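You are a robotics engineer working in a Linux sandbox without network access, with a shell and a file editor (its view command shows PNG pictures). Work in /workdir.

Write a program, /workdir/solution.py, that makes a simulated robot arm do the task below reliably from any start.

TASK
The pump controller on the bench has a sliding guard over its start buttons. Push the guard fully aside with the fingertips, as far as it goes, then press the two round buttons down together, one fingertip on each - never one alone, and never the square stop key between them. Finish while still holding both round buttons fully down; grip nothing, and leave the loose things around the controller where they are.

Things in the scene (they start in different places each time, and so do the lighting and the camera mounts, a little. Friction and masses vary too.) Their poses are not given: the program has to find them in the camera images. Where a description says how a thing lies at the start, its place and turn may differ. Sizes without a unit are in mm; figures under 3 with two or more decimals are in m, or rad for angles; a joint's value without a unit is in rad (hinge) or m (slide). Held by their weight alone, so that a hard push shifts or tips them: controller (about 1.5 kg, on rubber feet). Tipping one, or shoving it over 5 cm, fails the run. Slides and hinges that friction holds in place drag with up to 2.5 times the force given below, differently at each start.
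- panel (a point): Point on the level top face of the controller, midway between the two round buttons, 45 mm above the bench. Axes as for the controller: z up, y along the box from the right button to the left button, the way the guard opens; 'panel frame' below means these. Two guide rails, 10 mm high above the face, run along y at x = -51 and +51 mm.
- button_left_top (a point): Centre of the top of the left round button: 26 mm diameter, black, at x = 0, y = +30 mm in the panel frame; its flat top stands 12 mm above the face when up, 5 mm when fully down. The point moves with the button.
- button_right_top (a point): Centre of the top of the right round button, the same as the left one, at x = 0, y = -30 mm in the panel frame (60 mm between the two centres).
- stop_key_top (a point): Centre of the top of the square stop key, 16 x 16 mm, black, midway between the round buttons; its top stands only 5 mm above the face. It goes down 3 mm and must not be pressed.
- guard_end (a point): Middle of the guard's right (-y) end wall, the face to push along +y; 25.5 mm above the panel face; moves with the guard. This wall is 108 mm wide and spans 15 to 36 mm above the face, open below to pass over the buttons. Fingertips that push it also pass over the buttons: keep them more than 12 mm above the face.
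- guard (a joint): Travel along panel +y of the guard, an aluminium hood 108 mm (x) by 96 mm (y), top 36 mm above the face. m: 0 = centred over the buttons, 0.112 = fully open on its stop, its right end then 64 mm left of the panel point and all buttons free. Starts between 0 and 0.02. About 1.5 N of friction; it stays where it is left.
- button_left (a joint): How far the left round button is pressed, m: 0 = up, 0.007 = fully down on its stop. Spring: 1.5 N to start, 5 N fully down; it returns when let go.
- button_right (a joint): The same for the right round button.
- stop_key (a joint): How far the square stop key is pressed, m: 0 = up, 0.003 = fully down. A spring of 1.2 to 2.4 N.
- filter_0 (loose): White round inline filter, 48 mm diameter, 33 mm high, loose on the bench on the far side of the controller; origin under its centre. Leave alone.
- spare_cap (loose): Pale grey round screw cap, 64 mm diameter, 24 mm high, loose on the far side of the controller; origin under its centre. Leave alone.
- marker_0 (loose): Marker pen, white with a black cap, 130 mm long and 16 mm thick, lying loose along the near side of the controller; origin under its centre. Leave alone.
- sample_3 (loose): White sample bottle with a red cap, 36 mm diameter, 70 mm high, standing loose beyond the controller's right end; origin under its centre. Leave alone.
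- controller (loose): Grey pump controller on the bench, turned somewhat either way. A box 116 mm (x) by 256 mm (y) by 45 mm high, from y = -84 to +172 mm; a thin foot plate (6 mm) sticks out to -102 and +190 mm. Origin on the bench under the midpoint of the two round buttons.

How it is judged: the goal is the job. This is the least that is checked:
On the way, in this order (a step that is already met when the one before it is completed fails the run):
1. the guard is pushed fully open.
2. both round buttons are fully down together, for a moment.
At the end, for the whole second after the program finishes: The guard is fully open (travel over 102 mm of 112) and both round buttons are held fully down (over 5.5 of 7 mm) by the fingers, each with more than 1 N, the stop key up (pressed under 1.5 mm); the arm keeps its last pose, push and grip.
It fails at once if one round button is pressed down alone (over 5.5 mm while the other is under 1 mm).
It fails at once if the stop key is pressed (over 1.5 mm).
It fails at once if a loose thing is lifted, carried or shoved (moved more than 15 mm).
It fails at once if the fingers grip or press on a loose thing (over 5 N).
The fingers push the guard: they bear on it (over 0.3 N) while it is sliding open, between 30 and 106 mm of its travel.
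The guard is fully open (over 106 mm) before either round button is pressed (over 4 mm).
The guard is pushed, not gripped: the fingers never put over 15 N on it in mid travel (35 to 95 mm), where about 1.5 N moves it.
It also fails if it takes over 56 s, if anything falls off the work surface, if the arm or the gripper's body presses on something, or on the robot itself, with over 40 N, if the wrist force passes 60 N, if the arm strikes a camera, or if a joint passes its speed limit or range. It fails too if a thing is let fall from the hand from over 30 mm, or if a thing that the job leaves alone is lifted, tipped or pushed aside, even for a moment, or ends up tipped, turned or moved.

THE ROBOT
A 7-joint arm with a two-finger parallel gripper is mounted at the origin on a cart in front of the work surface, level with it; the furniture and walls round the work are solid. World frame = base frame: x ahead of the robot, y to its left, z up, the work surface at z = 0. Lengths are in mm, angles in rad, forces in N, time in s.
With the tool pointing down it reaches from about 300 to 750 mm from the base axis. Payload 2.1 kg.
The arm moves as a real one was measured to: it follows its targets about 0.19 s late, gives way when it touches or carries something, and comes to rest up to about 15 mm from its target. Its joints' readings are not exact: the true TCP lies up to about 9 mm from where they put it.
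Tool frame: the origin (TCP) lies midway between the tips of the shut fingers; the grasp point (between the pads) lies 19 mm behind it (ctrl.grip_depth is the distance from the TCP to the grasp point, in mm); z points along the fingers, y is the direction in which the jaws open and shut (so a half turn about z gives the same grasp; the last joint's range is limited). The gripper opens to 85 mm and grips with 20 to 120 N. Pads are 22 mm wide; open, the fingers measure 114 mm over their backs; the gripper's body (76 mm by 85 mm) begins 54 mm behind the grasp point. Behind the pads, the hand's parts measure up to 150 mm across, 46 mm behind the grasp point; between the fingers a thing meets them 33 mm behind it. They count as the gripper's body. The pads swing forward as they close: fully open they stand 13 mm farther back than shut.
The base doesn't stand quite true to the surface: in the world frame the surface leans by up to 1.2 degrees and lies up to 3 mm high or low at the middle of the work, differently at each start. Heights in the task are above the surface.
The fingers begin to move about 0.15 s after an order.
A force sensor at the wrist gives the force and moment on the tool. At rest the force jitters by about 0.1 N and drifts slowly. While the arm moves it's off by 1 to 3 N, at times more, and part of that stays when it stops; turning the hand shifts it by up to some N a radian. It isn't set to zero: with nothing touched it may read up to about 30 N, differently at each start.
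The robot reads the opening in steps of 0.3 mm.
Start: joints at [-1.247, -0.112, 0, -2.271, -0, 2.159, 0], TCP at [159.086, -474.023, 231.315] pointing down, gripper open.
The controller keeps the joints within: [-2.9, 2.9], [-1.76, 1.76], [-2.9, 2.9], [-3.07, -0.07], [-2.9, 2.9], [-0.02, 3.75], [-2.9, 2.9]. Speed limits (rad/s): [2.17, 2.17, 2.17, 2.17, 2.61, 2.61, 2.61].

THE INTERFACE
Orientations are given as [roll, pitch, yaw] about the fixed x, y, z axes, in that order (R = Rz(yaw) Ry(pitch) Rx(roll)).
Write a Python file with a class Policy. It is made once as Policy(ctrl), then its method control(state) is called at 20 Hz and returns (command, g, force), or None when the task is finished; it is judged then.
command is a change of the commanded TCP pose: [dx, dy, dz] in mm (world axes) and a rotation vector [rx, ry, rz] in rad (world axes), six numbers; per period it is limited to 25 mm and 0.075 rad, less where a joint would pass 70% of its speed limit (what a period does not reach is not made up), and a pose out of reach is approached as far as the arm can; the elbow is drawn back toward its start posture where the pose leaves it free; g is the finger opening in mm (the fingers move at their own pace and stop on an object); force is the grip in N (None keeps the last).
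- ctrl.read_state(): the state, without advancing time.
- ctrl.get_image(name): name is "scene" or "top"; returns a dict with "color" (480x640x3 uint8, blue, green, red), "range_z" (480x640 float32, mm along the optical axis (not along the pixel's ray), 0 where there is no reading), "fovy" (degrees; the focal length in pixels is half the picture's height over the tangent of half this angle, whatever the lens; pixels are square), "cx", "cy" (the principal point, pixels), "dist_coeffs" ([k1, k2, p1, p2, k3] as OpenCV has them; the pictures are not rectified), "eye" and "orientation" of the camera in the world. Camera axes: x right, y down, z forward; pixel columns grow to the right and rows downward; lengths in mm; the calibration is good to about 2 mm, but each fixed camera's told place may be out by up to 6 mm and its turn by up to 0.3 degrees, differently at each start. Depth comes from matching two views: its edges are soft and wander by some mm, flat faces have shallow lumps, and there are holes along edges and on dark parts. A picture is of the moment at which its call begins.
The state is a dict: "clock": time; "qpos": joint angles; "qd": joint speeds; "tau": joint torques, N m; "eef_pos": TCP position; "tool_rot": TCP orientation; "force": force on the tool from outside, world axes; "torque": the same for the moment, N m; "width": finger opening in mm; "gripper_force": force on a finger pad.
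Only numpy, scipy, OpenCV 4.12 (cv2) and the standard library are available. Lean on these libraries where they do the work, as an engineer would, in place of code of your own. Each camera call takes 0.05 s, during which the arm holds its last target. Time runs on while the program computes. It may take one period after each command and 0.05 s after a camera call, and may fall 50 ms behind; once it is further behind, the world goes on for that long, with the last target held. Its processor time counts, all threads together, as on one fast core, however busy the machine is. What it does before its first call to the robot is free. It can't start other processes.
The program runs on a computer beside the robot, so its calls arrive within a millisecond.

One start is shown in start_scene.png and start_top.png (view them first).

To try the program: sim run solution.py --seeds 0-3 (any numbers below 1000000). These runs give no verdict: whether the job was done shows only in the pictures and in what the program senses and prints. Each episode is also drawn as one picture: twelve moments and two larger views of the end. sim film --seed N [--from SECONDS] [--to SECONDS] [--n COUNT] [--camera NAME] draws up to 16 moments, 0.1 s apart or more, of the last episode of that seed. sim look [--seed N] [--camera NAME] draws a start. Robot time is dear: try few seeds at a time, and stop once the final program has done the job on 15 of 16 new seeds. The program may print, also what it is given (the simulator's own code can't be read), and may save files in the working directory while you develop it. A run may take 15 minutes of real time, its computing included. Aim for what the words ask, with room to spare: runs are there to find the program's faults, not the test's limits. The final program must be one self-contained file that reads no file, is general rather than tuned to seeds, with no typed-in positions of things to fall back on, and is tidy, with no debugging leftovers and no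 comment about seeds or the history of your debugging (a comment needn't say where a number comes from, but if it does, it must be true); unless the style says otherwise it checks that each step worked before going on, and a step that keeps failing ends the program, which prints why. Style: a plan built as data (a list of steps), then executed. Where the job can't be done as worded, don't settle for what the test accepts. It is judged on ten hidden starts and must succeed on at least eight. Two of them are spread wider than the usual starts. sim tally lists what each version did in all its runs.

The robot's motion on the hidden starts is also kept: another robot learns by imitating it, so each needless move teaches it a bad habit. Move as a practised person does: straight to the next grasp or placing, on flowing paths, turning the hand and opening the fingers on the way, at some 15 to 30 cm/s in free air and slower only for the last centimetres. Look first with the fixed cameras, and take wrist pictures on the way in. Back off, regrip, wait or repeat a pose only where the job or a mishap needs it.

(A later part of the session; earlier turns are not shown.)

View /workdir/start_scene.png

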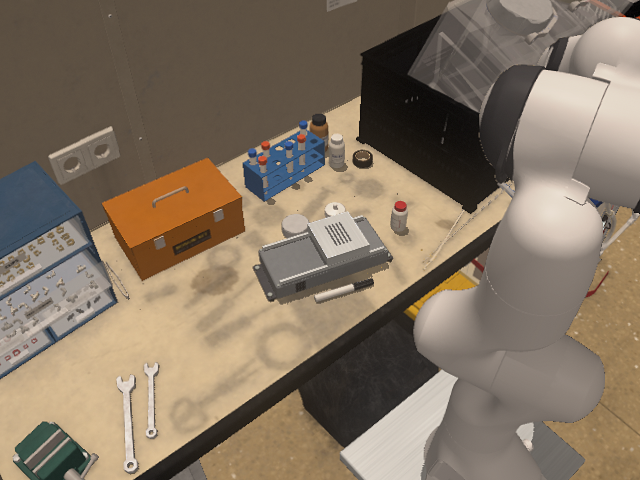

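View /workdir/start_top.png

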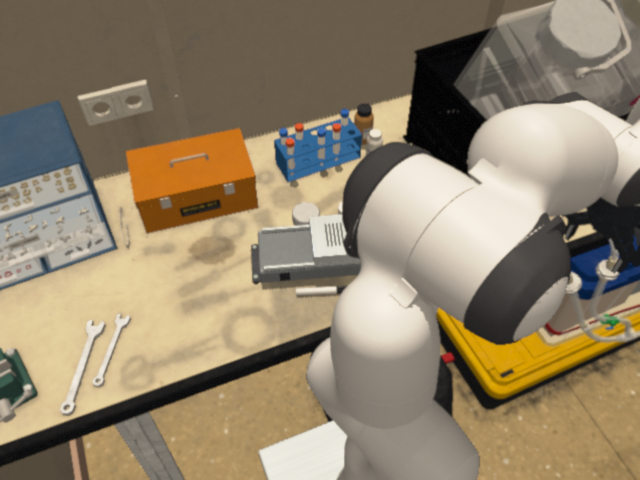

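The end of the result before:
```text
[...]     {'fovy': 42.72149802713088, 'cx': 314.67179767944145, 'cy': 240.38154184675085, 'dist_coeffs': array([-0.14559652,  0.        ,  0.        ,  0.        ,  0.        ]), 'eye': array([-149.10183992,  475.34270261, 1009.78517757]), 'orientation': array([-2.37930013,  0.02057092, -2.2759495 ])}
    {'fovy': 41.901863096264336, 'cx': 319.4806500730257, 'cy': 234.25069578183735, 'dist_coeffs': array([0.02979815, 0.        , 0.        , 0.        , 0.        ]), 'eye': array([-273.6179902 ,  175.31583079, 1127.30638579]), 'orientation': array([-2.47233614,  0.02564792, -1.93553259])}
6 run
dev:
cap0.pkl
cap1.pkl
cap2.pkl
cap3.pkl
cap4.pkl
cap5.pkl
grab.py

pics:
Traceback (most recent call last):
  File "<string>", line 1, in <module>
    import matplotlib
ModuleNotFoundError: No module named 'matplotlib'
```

```bash
cd /workdir; cat > dev/viz.py <<'E'
import numpy as np, cv2, pickle
from scipy.spatial.transform import Rotation as Rot
def cloud(im):
    f=240/np.tan(np.radians(im['fovy'])/2)
    K=np.array([[f,0,im['cx']],[0,f,im['cy']],[0,0,1]])
    u,v=np.meshgrid(np.arange(640.),np.arange(480.))
    n=cv2.undistortPoints(np.stack([u,v],-1).reshape(-1,1,2),K,np.array(im['dist_coeffs'])).reshape(480,640,2)
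    z=im['range_z']
    P=np.dstack([n*z[...,None],z])
    R=Rot.from_euler('xyz',im['orientation']).as_matrix()
    return P@R.T+im['eye'], z>0
def ortho(im,x0=250,x1=850,y0=-500,y1=400,s=1.5):
    P,ok=cloud(im); p=P[ok]; c=im['color'][ok]
    o=np.argsort(p[:,2]); p=p[o]; c=c[o]
    H,W=int((x1-x0)*s),int((y1-y0)*s)
    A=np.zeros((H,W,3),np.uint8);B=A.copy()
    col=cv2.applyColorMap(np.clip((p[:,2]+10)*2.2,0,255).astype(np.uint8)[:,None],cv2.COLORMAP_TURBO)[:,0]
    r=((x1-p[:,0])*s).astype(int);q=((y1-p[:,1])*s).astype(int)
    for dr in range(-2,3):
      for dq in range(-2,3):
        m=(r+dr>=0)&(r+dr<H)&(q+dq>=0)&(q+dq<W)&(p[:,2]<400)
        A[r[m]+dr,q[m]+dq]=c[m];B[r[m]+dr,q[m]+dq]=col[m]
    return A,B
if __name__=='__main__':
    ims=[];
    for k in range(6):
        d=pickle.load(open(f'dev/cap{k}.pkl','rb'))
        ims.append(d['scene']['color'])
    cv2.imwrite('dev/a.png',np.vstack([np.hstack(ims[:3]),np.hstack(ims[3:])]))
    d=pickle.load(open(f'dev/cap3.pkl','rb'))
    A,B=ortho(d['scene'],x0=100,x1=850,y0=-650,y1=400,s=1)
    cv2.imwrite('dev/b.png',np.vstack([A,B]))
    c=d['scene']['color'][170:330,230:430]
    P,ok=cloud(d['scene'])
    z=cv2.applyColorMap(np.clip((P[...,2]+10)*2.2,0,255).astype(np.uint8),cv2.COLORMAP_TURBO);z[~ok]=0
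    cv2.imwrite('dev/c.png',cv2.resize(np.hstack([c,z[170:330,230:430]]),None,fx=4.5,fy=4.5,interpolation=cv2.INTER_NEAREST))
E
python3 dev/viz.py
```

View /workdir/dev/a.png

View /workdir/dev/b.png

View /workdir/dev/c.png

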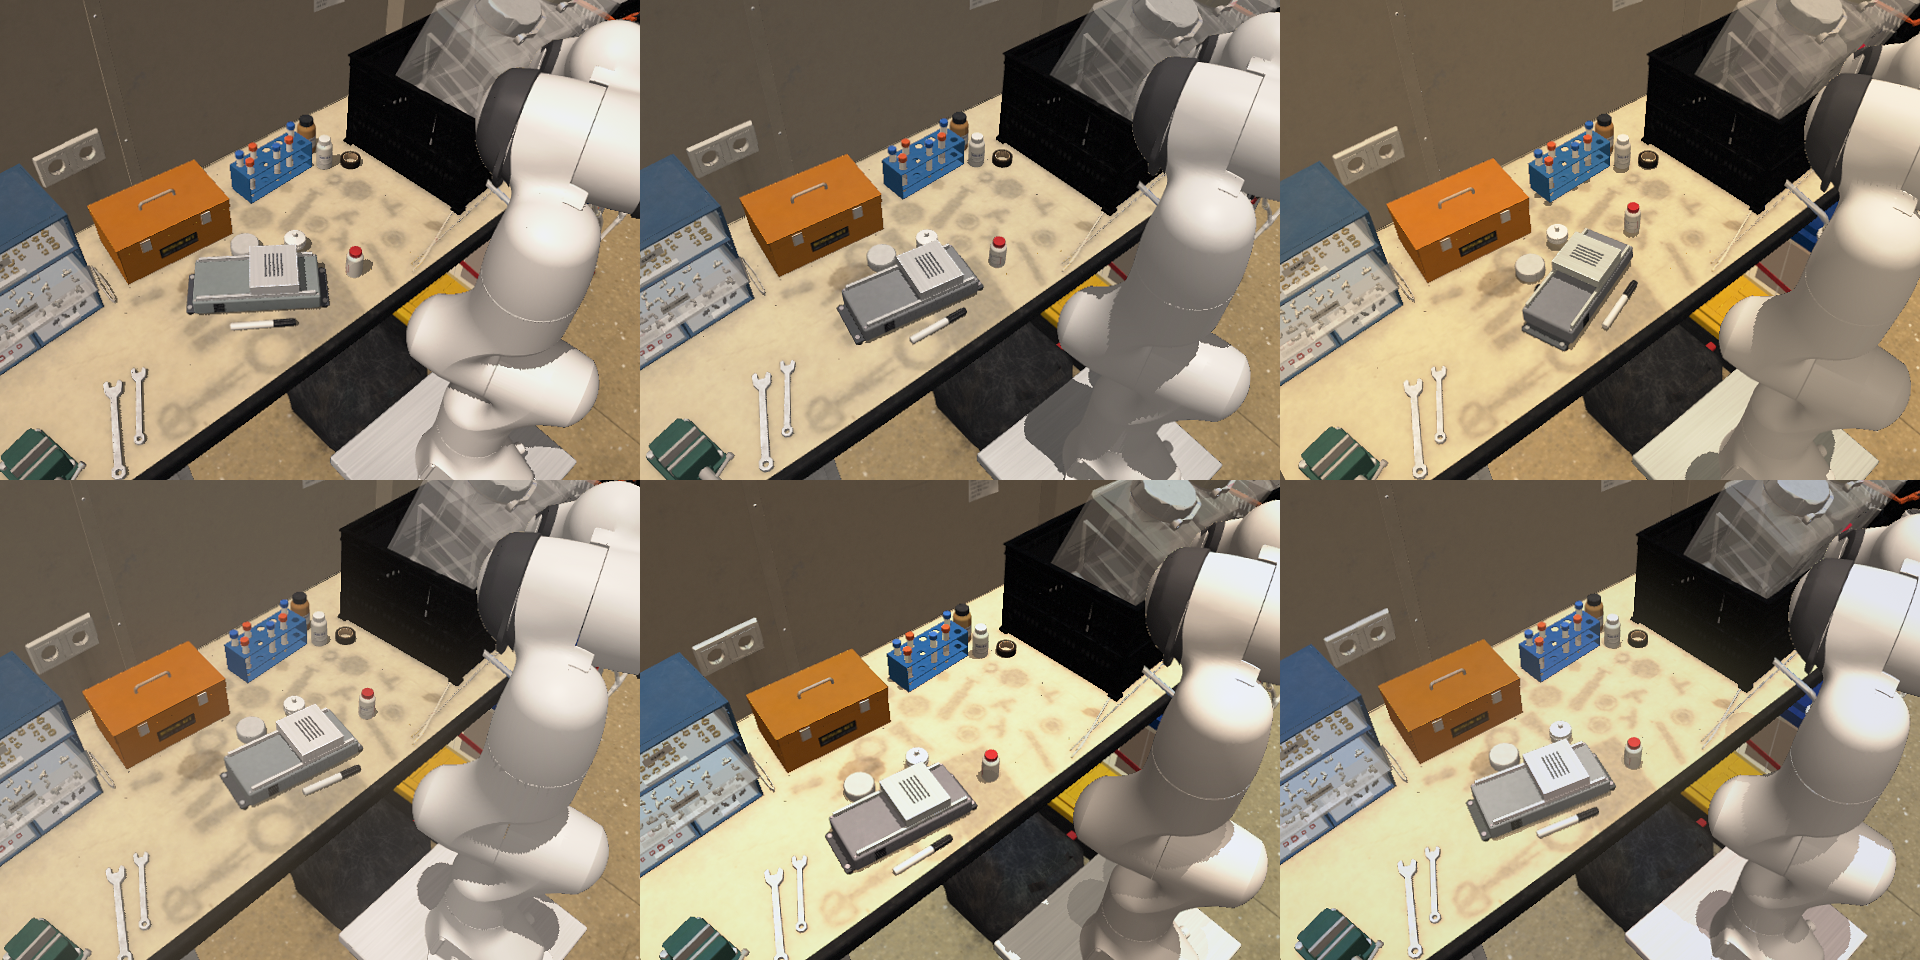

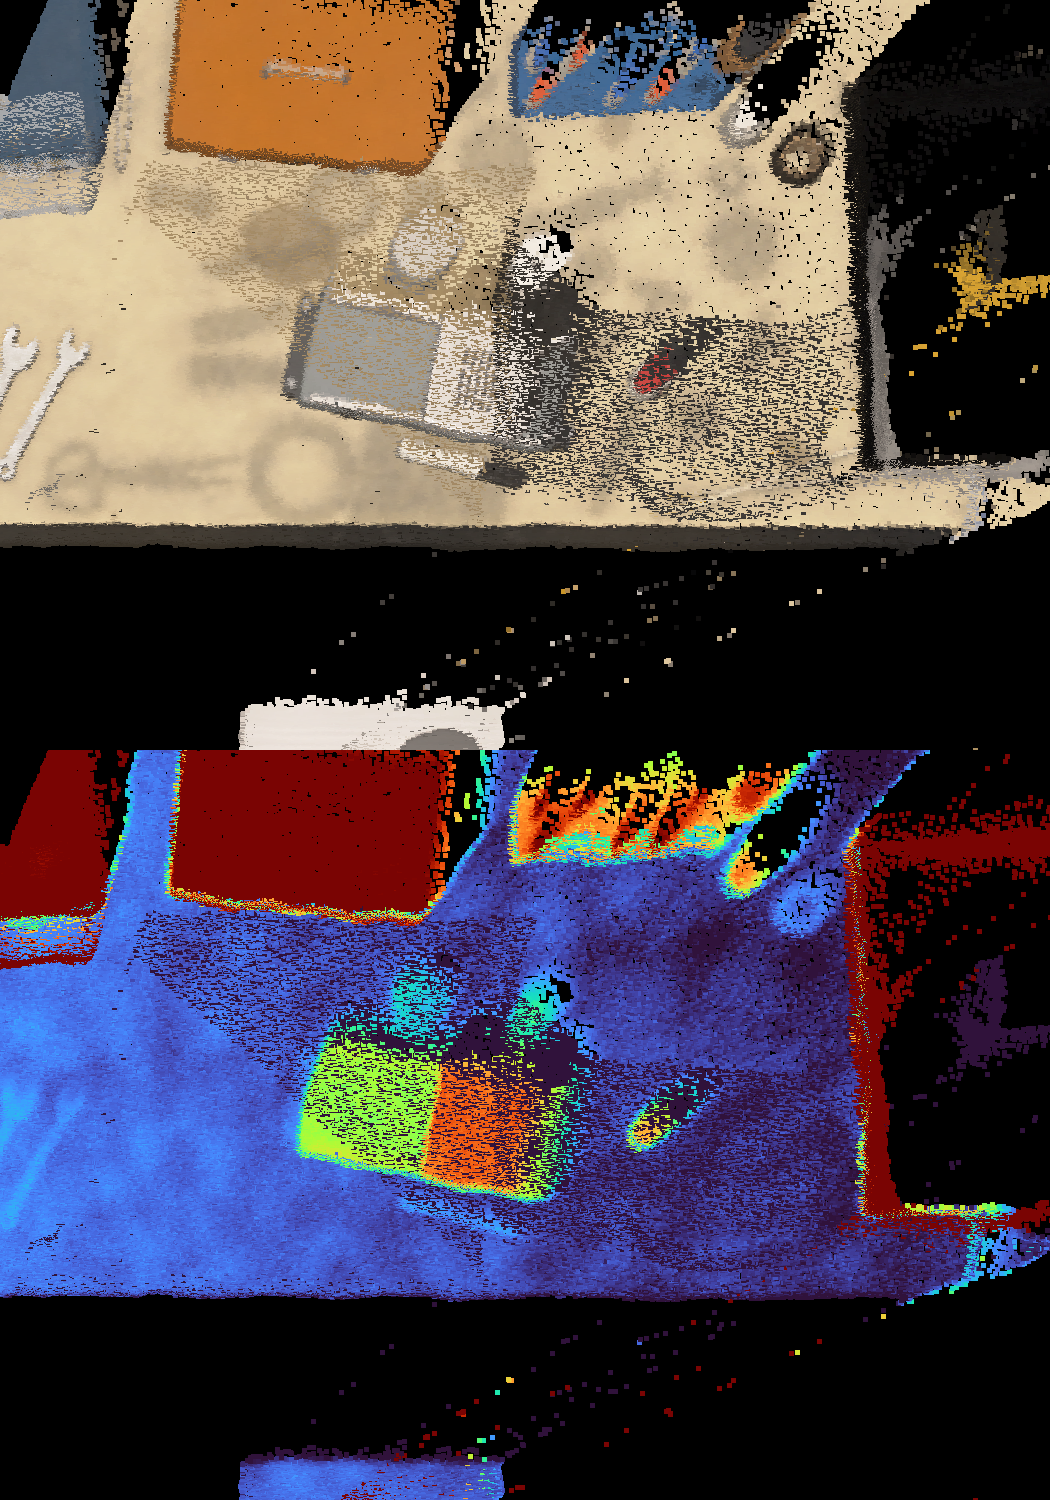

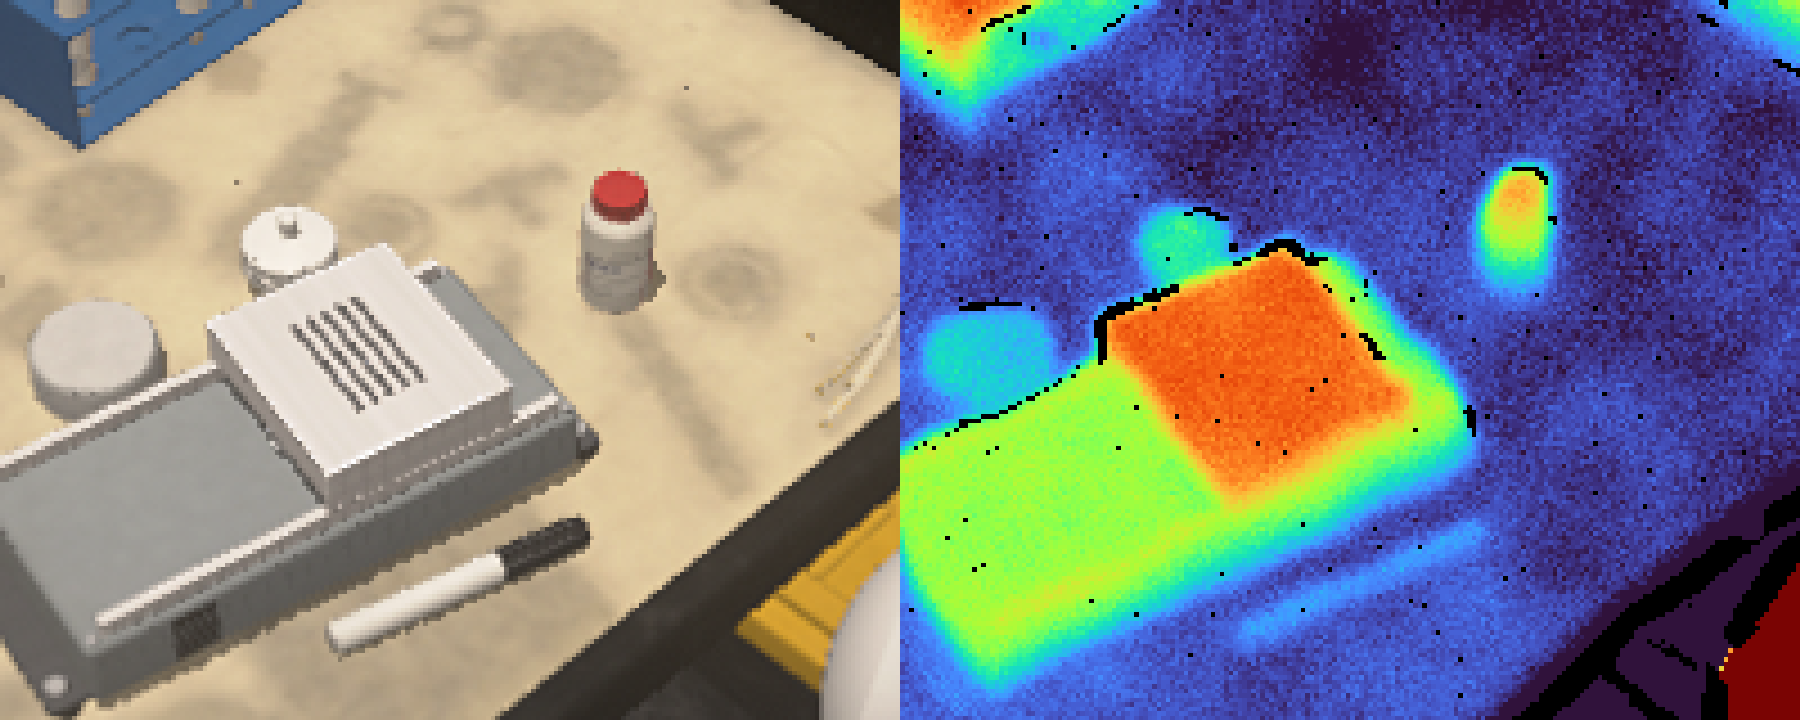

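```bash
cd /workdir; cat > dev/perc.py <<'E'
import cv2
import numpy as np
from scipy.optimize import minimize
from scipy.ndimage import map_coordinates
from scipy.spatial.transform import Rotation

FACE_HEIGHT = 45.0
GUARD_TOP = 36.0
GUARD_HALF_X, GUARD_HALF_Y = 54.0, 48.0

class StepFailed(Exception):
    pass

class View:
    """One colour and depth picture with its camera model."""

    def __init__(self, image):
        self.color = image["color"]
        self.depth = image["range_z"]
        focal = self.depth.shape[0] / 2 / np.tan(np.radians(image["fovy"]) / 2)
        self.K = np.array([[focal, 0, image["cx"]], [0, focal, image["cy"]], [0, 0, 1]])
        self.dist = np.asarray(image["dist_coeffs"], float)
        self.eye = np.asarray(image["eye"], float)
        self.R = Rotation.from_euler("xyz", image["orientation"]).as_matrix()

    def project(self, points):
        local = (np.reshape(points, (-1, 3)) - self.eye) @ self.R
        return cv2.projectPoints(local, np.zeros(3), np.zeros(3), self.K, self.dist)[0][:, 0]

    def rays(self, pixels):
        xy = cv2.undistortPoints(np.reshape(pixels, (-1, 1, 2)).astype(float), self.K, self.dist)[:, 0]
        return np.column_stack([xy, np.ones(len(xy))]) @ self.R.T

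    def cloud(self, stride):
        v, u = np.mgrid[0:self.depth.shape[0]:stride, 0:self.depth.shape[1]:stride]
        depth = np.where(self.depth[v, u] > 0, self.depth[v, u], np.nan)
        return self.eye + self.rays(np.dstack([u, v])).reshape(*u.shape, 3) * depth[..., None]

def fit_bench(points):
    x,y,z=points.T
    p=points[(np.abs(z)<30)&(x>300)&(x<800)&(np.abs(y)<400)]
    A=np.column_stack([p[:,:2],np.ones(len(p))])
    keep=np.ones(len(p),bool)
    for band in (12,8,5,4,4):
        c=np.linalg.lstsq(A[keep],p[keep,2],rcond=None)[0]
        keep=np.abs(A@c-p[:,2])<band
    n=np.array([-c[0],-c[1],1]); s=np.linalg.norm(n)
    return n/s,c[2]/s

def frame(normal,yaw):
    y=np.cross(normal,[np.cos(yaw),np.sin(yaw),0]); y/=np.linalg.norm(y)
    return np.column_stack([np.cross(y,normal),y,normal])

def coarse(view):
    P=view.cloud(2)
    normal,off=fit_bench(P.reshape(-1,3))
    h=P@normal-off
    reach=np.hypot(P[...,0],P[...,1])<800
    top=(np.abs(h-81)<9)&reach
    top=cv2.morphologyEx(top.astype(np.uint8),cv2.MORPH_CLOSE,np.ones((2,2)))
    top=cv2.morphologyEx(top,cv2.MORPH_OPEN,np.ones((5,5)))
    n,lab=cv2.connectedComponents(top)
    face=P[(np.abs(h-47)<9)&reach][:,:2]
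    best=None
    for k in range(1,n):
        g=P[(lab==k)&np.isfinite(h)]
        if len(g)<100: continue
        c,size,_=cv2.minAreaRect(g[:,:2].astype(np.float32))
        if min(size)<70 or max(size)>135: continue
        d=face-c
        d=d[np.hypot(*d.T)<200]
        for yaw in np.radians(np.arange(-80,81,2)):
            x=d@[np.cos(yaw),np.sin(yaw)]; y=d@[-np.sin(yaw),np.cos(yaw)]
            s=np.sum((np.abs(x)<58)&(y>55)&(y<165))
            if best is None or s>best[0]: best=(s,c,yaw,np.median(g@normal),size)
    s,c,yaw,hz,size=best
    return normal,off,np.array([*c,(hz-normal[:2]@c)/normal[2]]),yaw,s,size,hz-off
E
cat > dev/t1.py <<'E'
import pickle,sys,time; sys.path.insert(0,'dev')
from perc import *
out=[]
for k in range(6):
    d=pickle.load(open(f'dev/cap{k}.pkl','rb'))
    v=View(d['scene']); t=time.time(); r=coarse(v); print(time.time()-t,[np.round(a,3) for a in r])
    n,off,c,yaw=r[:4]; R=frame(n,yaw)
    row=[]
    for z in (0,-26,-36):
        X,Y=np.meshgrid(np.arange(90,-90,-.5),np.arange(210,-120,-.5),indexing='ij')
        px=v.project(c+np.stack([X,Y,X*0+z],-1).reshape(-1,3)@R.T).reshape(*X.shape,2).astype(np.float32)
        im=cv2.remap(v.color,px[...,0],px[...,1],cv2.INTER_CUBIC)
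        if z==0: cv2.rectangle(im,(420-96,180-108),(420+96,180+108),(0,0,255),1)
        else:
            for x in (51,-51): cv2.line(im,(0,180+2*x),(60,180+2*x),(0,0,255),1)
        row.append(im)
    out.append(np.hstack(row))
cv2.imwrite('dev/a.png',np.vstack(out[:4]))
E
python3 dev/t1.py
```

View /workdir/dev/a.png

```text
0.037589311599731445 [array([-0.008, -0.019,  1.   ]), np.float64(-7.889), array([490.033,   9.069,  76.449]), np.float64(-0.628), np.int64(599), array([ 90.044, 108.276]), np.float64(80.256)]
0.02651810646057129 [array([-0.023, -0.005,  1.   ]), np.float64(-13.309), array([476.737,   1.919,  78.112]), np.float64(-0.209), np.int64(666), array([102.6  ,  95.667]), np.float64(80.509)]
0.02695608139038086 [array([ 0.014, -0.002,  1.   ]), np.float64(2.863), array([498.234, -25.159,  76.218]), np.float64(0.349), np.int64(633), array([100.634,  95.652]), np.float64(80.306)]
0.02369403839111328 [array([ 0.   , -0.017,  1.   ]), np.float64(0.861), array([464.005, -76.679,  80.864]), np.float64(-0.244), np.int64(632), array([103.576, 102.947]), np.float64(81.371)]
0.028487682342529297 [array([ 0.   , -0.016,  1.   ]), np.float64(3.477), array([442.436,  91.532,  84.612]), np.float64(-0.209), np.int64(736), array([ 96.965, 100.209]), np.float64(79.747)]
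0.026032209396362305 [array([0.013, 0.002, 1.   ]), np.float64(8.48), array([460.395,  55.669,  81.755]), np.float64(-0.279), np.int64(650), array([99.529, 99.444]), np.float64(79.196)]
```

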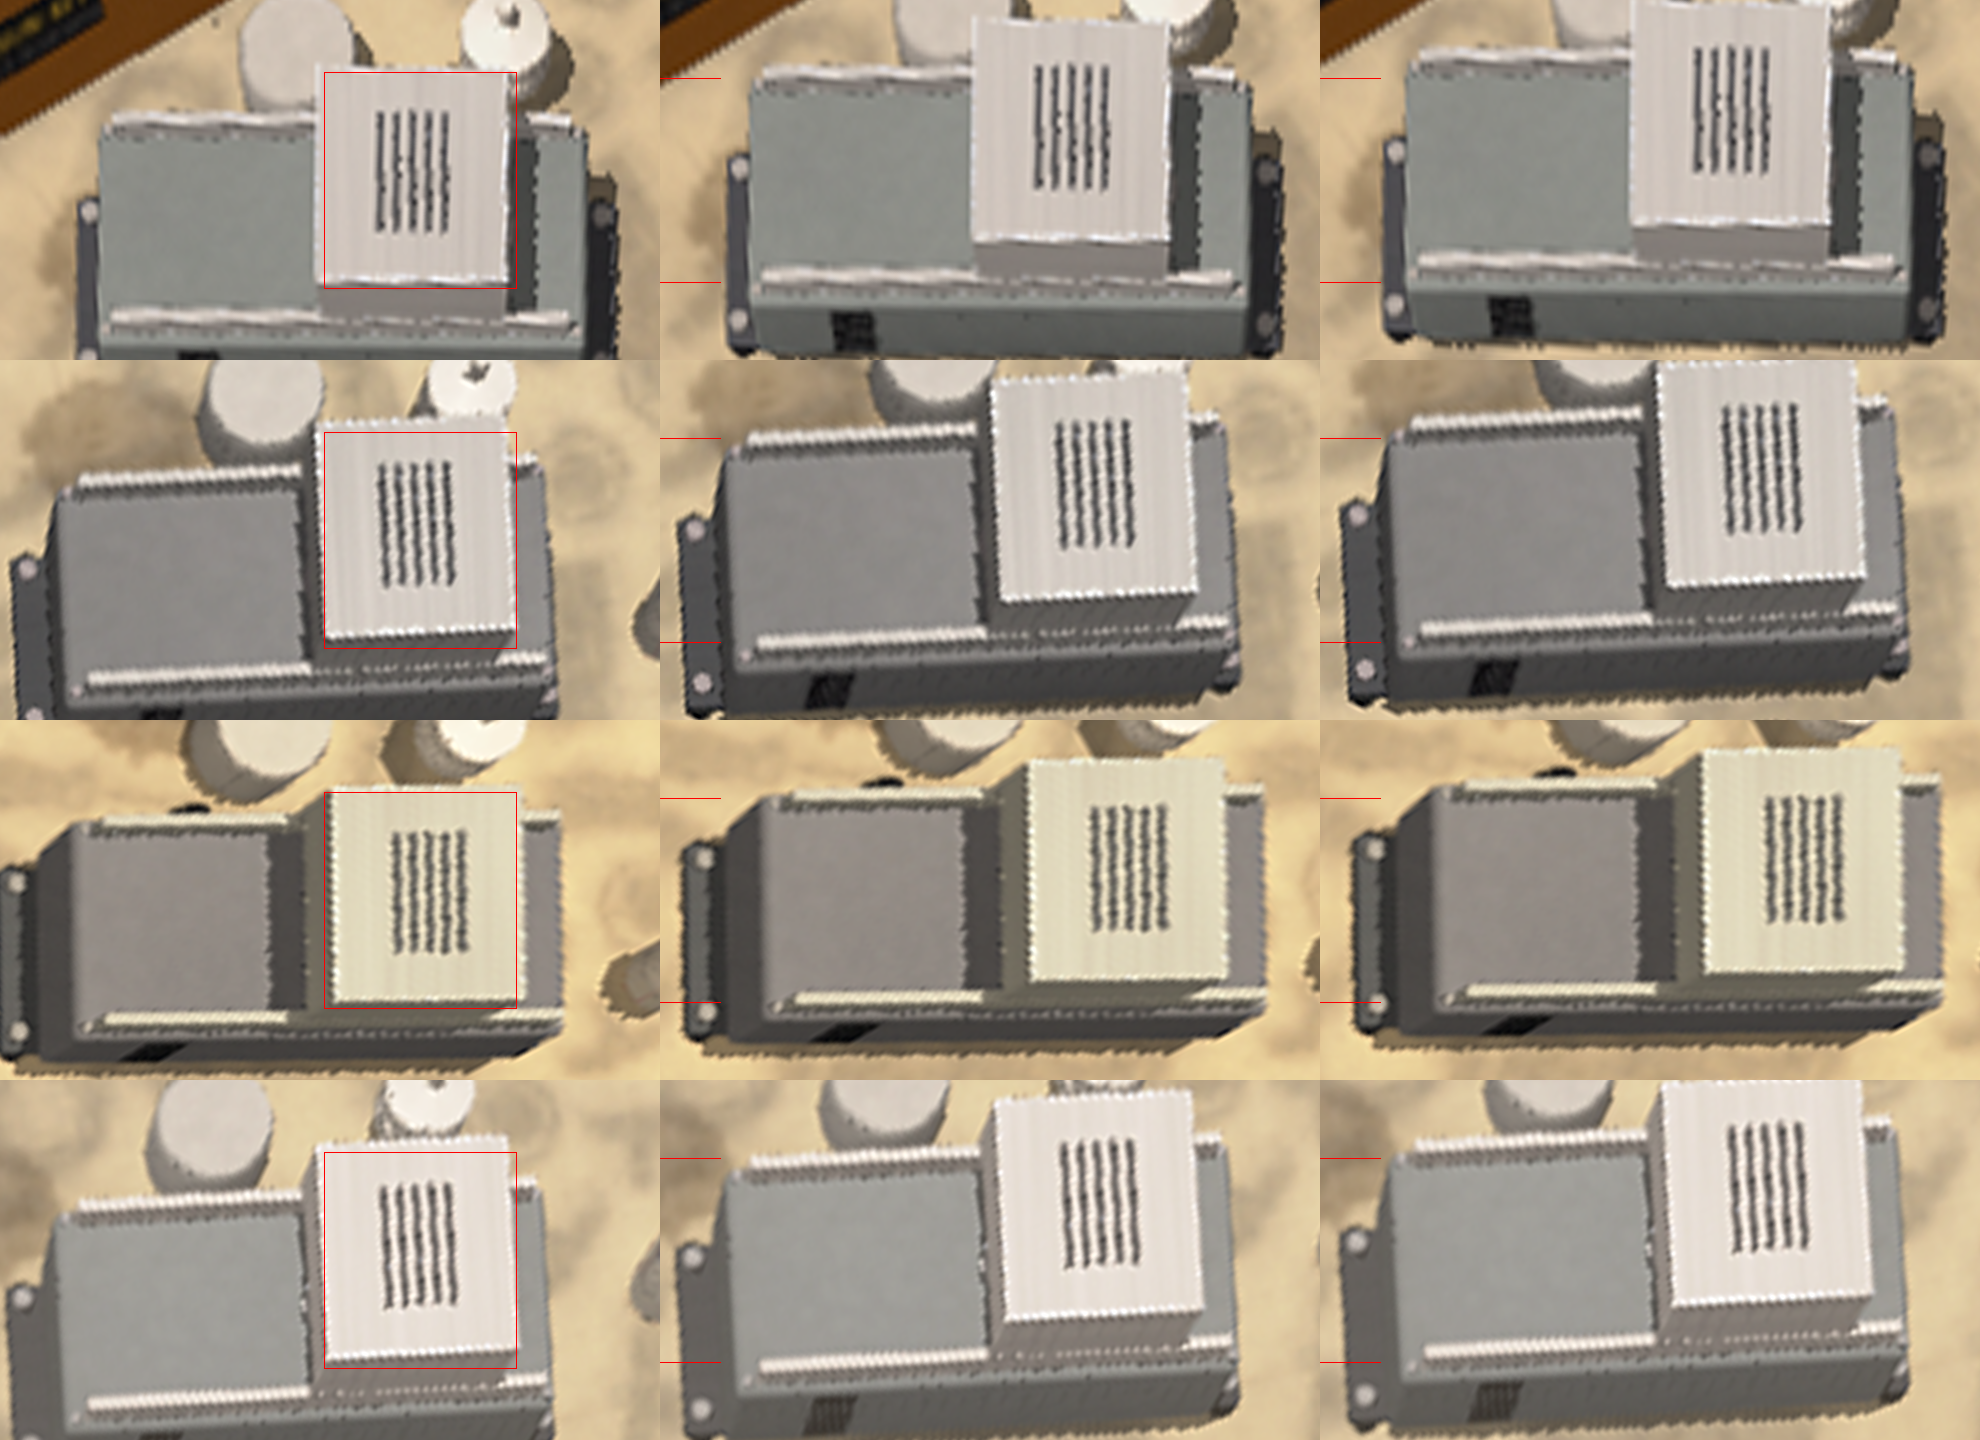

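```bash
cd /workdir; cat >> dev/perc.py <<'E'

def line(a,b,n): return np.linspace(a,b,n)
def refine(view,normal,c,yaw):
    gray=cv2.GaussianBlur(cv2.cvtColor(view.color,cv2.COLOR_BGR2GRAY).astype(np.float32),(0,0),0.7)
    ex,ey=np.array([1.,0,0]),np.array([0,1.,0])
    edges=[(line([s*54,-42,0],[s*54,42,0],20),s*ex*2) for s in (1,-1)]+[(line([-48,s*48,0],[48,s*48,0],20),s*ey*2) for s in (1,-1)]
    for x in (51,-51):
        for s in (1,-1): edges.append((line([x+s*3,70,-26],[x+s*3,140,-26],20),s*ex*2.5))
    inner=np.vstack([p-d for p,d in edges]); outer=np.vstack([p+d for p,d in edges])
    pts=np.vstack([inner,outer]); R0=frame(normal,yaw)
    def pose(p): return c+R0@[p[0],p[1],0],frame(normal,yaw+p[2]/100)
    def cost(p):
        o,R=pose(p); uv=view.project(o+pts@R.T)
        g=map_coordinates(gray,uv.T[::-1],order=1).reshape(2,-1)
        return -np.mean(np.tanh((g[0]-g[1])/60))
    seeds=[(x,y,t) for x in (-4,0,4) for y in (-4,0,4) for t in (-8,-4,0,4,8)]
    p=np.array(min(seeds,key=cost),float)
    r=minimize(cost,p,method='Nelder-Mead',options=dict(initial_simplex=p+np.vstack([np.zeros(3),2*np.eye(3)]),xatol=.05,fatol=1e-3))
    return pose(r.x)[0],yaw+r.x[2]/100,r.fun,r.x
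E
sed -i 's/n,off,c,yaw=r\[:4\]; R/n,off,c,yaw=r[:4]; c,yaw,*q=refine(v,n,c,yaw); print(q,time.time()-t); R/; s/out\[:4\]/out[1:]/' dev/t1.py; python3 dev/t1.py
cat dev/perc.py > dev/exp1.py; cat >> dev/exp1.py <<'E'
import pickle,os
class Policy:
    def __init__(s,c):
        s.c=c; s.gen=s.run(); s.log=[]; s.ims=[]; s.w=85
    def control(s,st):
        s.st=st
        r=next(s.gen,None)
        if r is None:
            pickle.dump((s.log,s.ims,s.info),open(f'/workdir/dev/exp_{int(s.info[0][0])}.pkl','wb')); print(s.info); return None
        s.log.append((st,s.p.copy(),s.R.as_matrix()))
        return r
    def snap(s,tag):
        st=s.c.read_state(); a=s.c.get_image('scene'); b=s.c.get_image('top'); s.ims.append((tag,st,a,b))
    def to(s,p,R):
        d=np.r_[p-s.p,(R*s.R.inv()).as_rotvec()]; s.p=p.copy(); s.R=R
        return d,s.w,40
    def move(s,p,R,T):
        p0,R0=s.p.copy(),s.R; rv=(R*R0.inv()).as_rotvec(); n=int(T*20)
        for i in range(1,n+1):
            u=i/n; u=u*u*(3-2*u)
            yield s.to(p0+(p-p0)*u,Rotation.from_rotvec(rv*u)*R0)
    def wait(s,T):
        for i in range(int(T*20)): yield s.to(s.p,s.R)
    def run(s):
        s.p=s.st['eef_pos'].copy(); s.R=Rotation.from_euler('xyz',s.st['tool_rot'])
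        v=View(s.c.get_image('scene')); n,off,c,yaw=coarse(v)[:4]; c,yaw,*_=refine(v,n,c,yaw)
        F=frame(n,yaw); s.info=(c,yaw,n); R=Rotation.from_matrix(F@np.diag([1,-1,-1]))
        s.w=0
        yield from s.move(c+F@[0,-80,50],R,2.6); yield from s.wait(1); s.snap('hover')
        yield from s.move(c+F@[0,-80,15],R,0.8); yield from s.wait(0.7); s.snap('hover2')
        yield from s.move(c+F@[0,-80,-10],R,0.8); yield from s.wait(0.7); s.snap('low')
        f0=s.st['force']
        for i in range(200):
            yield s.to(s.p+F@[0,2 if i<50 else 1,0],R)
            if (f0-s.st['force'])@F[:,1]>9: break
        yield from s.wait(0.5); s.snap('stop')
        yield from s.move(s.p+F@[0,-58,10],R,1); s.w=48
        yield from s.wait(1); s.snap('back')
E
sim run dev/exp1.py --seeds 0-1
```

View /workdir/dev/a.png

```text
0.02919793128967285 [array([-0.008, -0.019,  1.   ]), np.float64(-7.889), array([490.033,   9.069,  76.449]), np.float64(-0.628), np.int64(599), array([ 90.044, 108.276]), np.float64(80.256)]
[np.float64(-0.5838078260421753), array([ 2.7123074 ,  4.23485301, -1.08205327])] 0.05999350547790527
0.018783092498779297 [array([-0.023, -0.005,  1.   ]), np.float64(-13.309), array([476.737,   1.919,  78.112]), np.float64(-0.209), np.int64(666), array([102.6  ,  95.667]), np.float64(80.509)]
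[np.float64(-0.7287137508392334), array([7.13396162, 2.25122527, 4.32648346])] 0.04311776161193848
0.02050185203552246 [array([ 0.014, -0.002,  1.   ]), np.float64(2.863), array([498.234, -25.159,  76.218]), np.float64(0.349), np.int64(633), array([100.634,  95.652]), np.float64(80.306)]
[np.float64(-0.7506461143493652), array([ 3.94811517, -3.97193876,  1.14452943])] 0.04169821739196777
0.02910614013671875 [array([ 0.   , -0.017,  1.   ]), np.float64(0.861), array([464.005, -76.679,  80.864]), np.float64(-0.244), np.int64(632), array([103.576, 102.947]), np.float64(81.371)]
[np.float64(-0.7330542802810669), array([6.62324512, 1.23517498, 5.06637367])] 0.06508970260620117
0.030686140060424805 [array([ 0.   , -0.016,  1.   ]), np.float64(3.477), array([442.436,  91.532,  84.612]), np.float64(-0.209), np.int64(736), array([ 96.965, 100.209]), np.float64(79.747)]
[np.float64(-0.7860797047615051), array([7.22488669, 1.36658742, 5.8531158 ])] 0.0700838565826416
0.028227567672729492 [array([0.013, 0.002, 1.   ]), np.float64(8.48), array([460.395,  55.669,  81.755]), np.float64(-0.279), np.int64(650), array([99.529, 99.444]), np.float64(79.196)]
[np.float64(-0.7373663783073425), array([7.28768413, 0.03429263, 2.72747791])] 0.07393932342529297
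seed 0: ran (20.95 s)
  peaks (forces smoothed over 0.04 s; joint_speed as a share of its limit): {'wrist_N': 8.09, 'joint_speed': 0.17}
  printed:
    (array([470.73034068, -77.08232176,  80.85583354]), np.float64(-0.19368235859205885), array([ 1.68177194e-04, -1.69770330e-02,  9.99855866e-01]))
seed 1: ran (20.95 s)
  peaks (forces smoothed over 0.04 s; joint_speed as a share of its limit): {'wrist_N': 6.52, 'joint_speed': 0.2}
  printed:
    (array([503.30171638, -27.54027159,  76.14191375]), np.float64(0.36051114473521695), array([ 0.01384604, -0.00240117,  0.99990126]))
seed 0 drawn, picture: /workdir/pics/film_8_0.png
seed 1 drawn, picture: /workdir/pics/film_8_1.png
2 run
```

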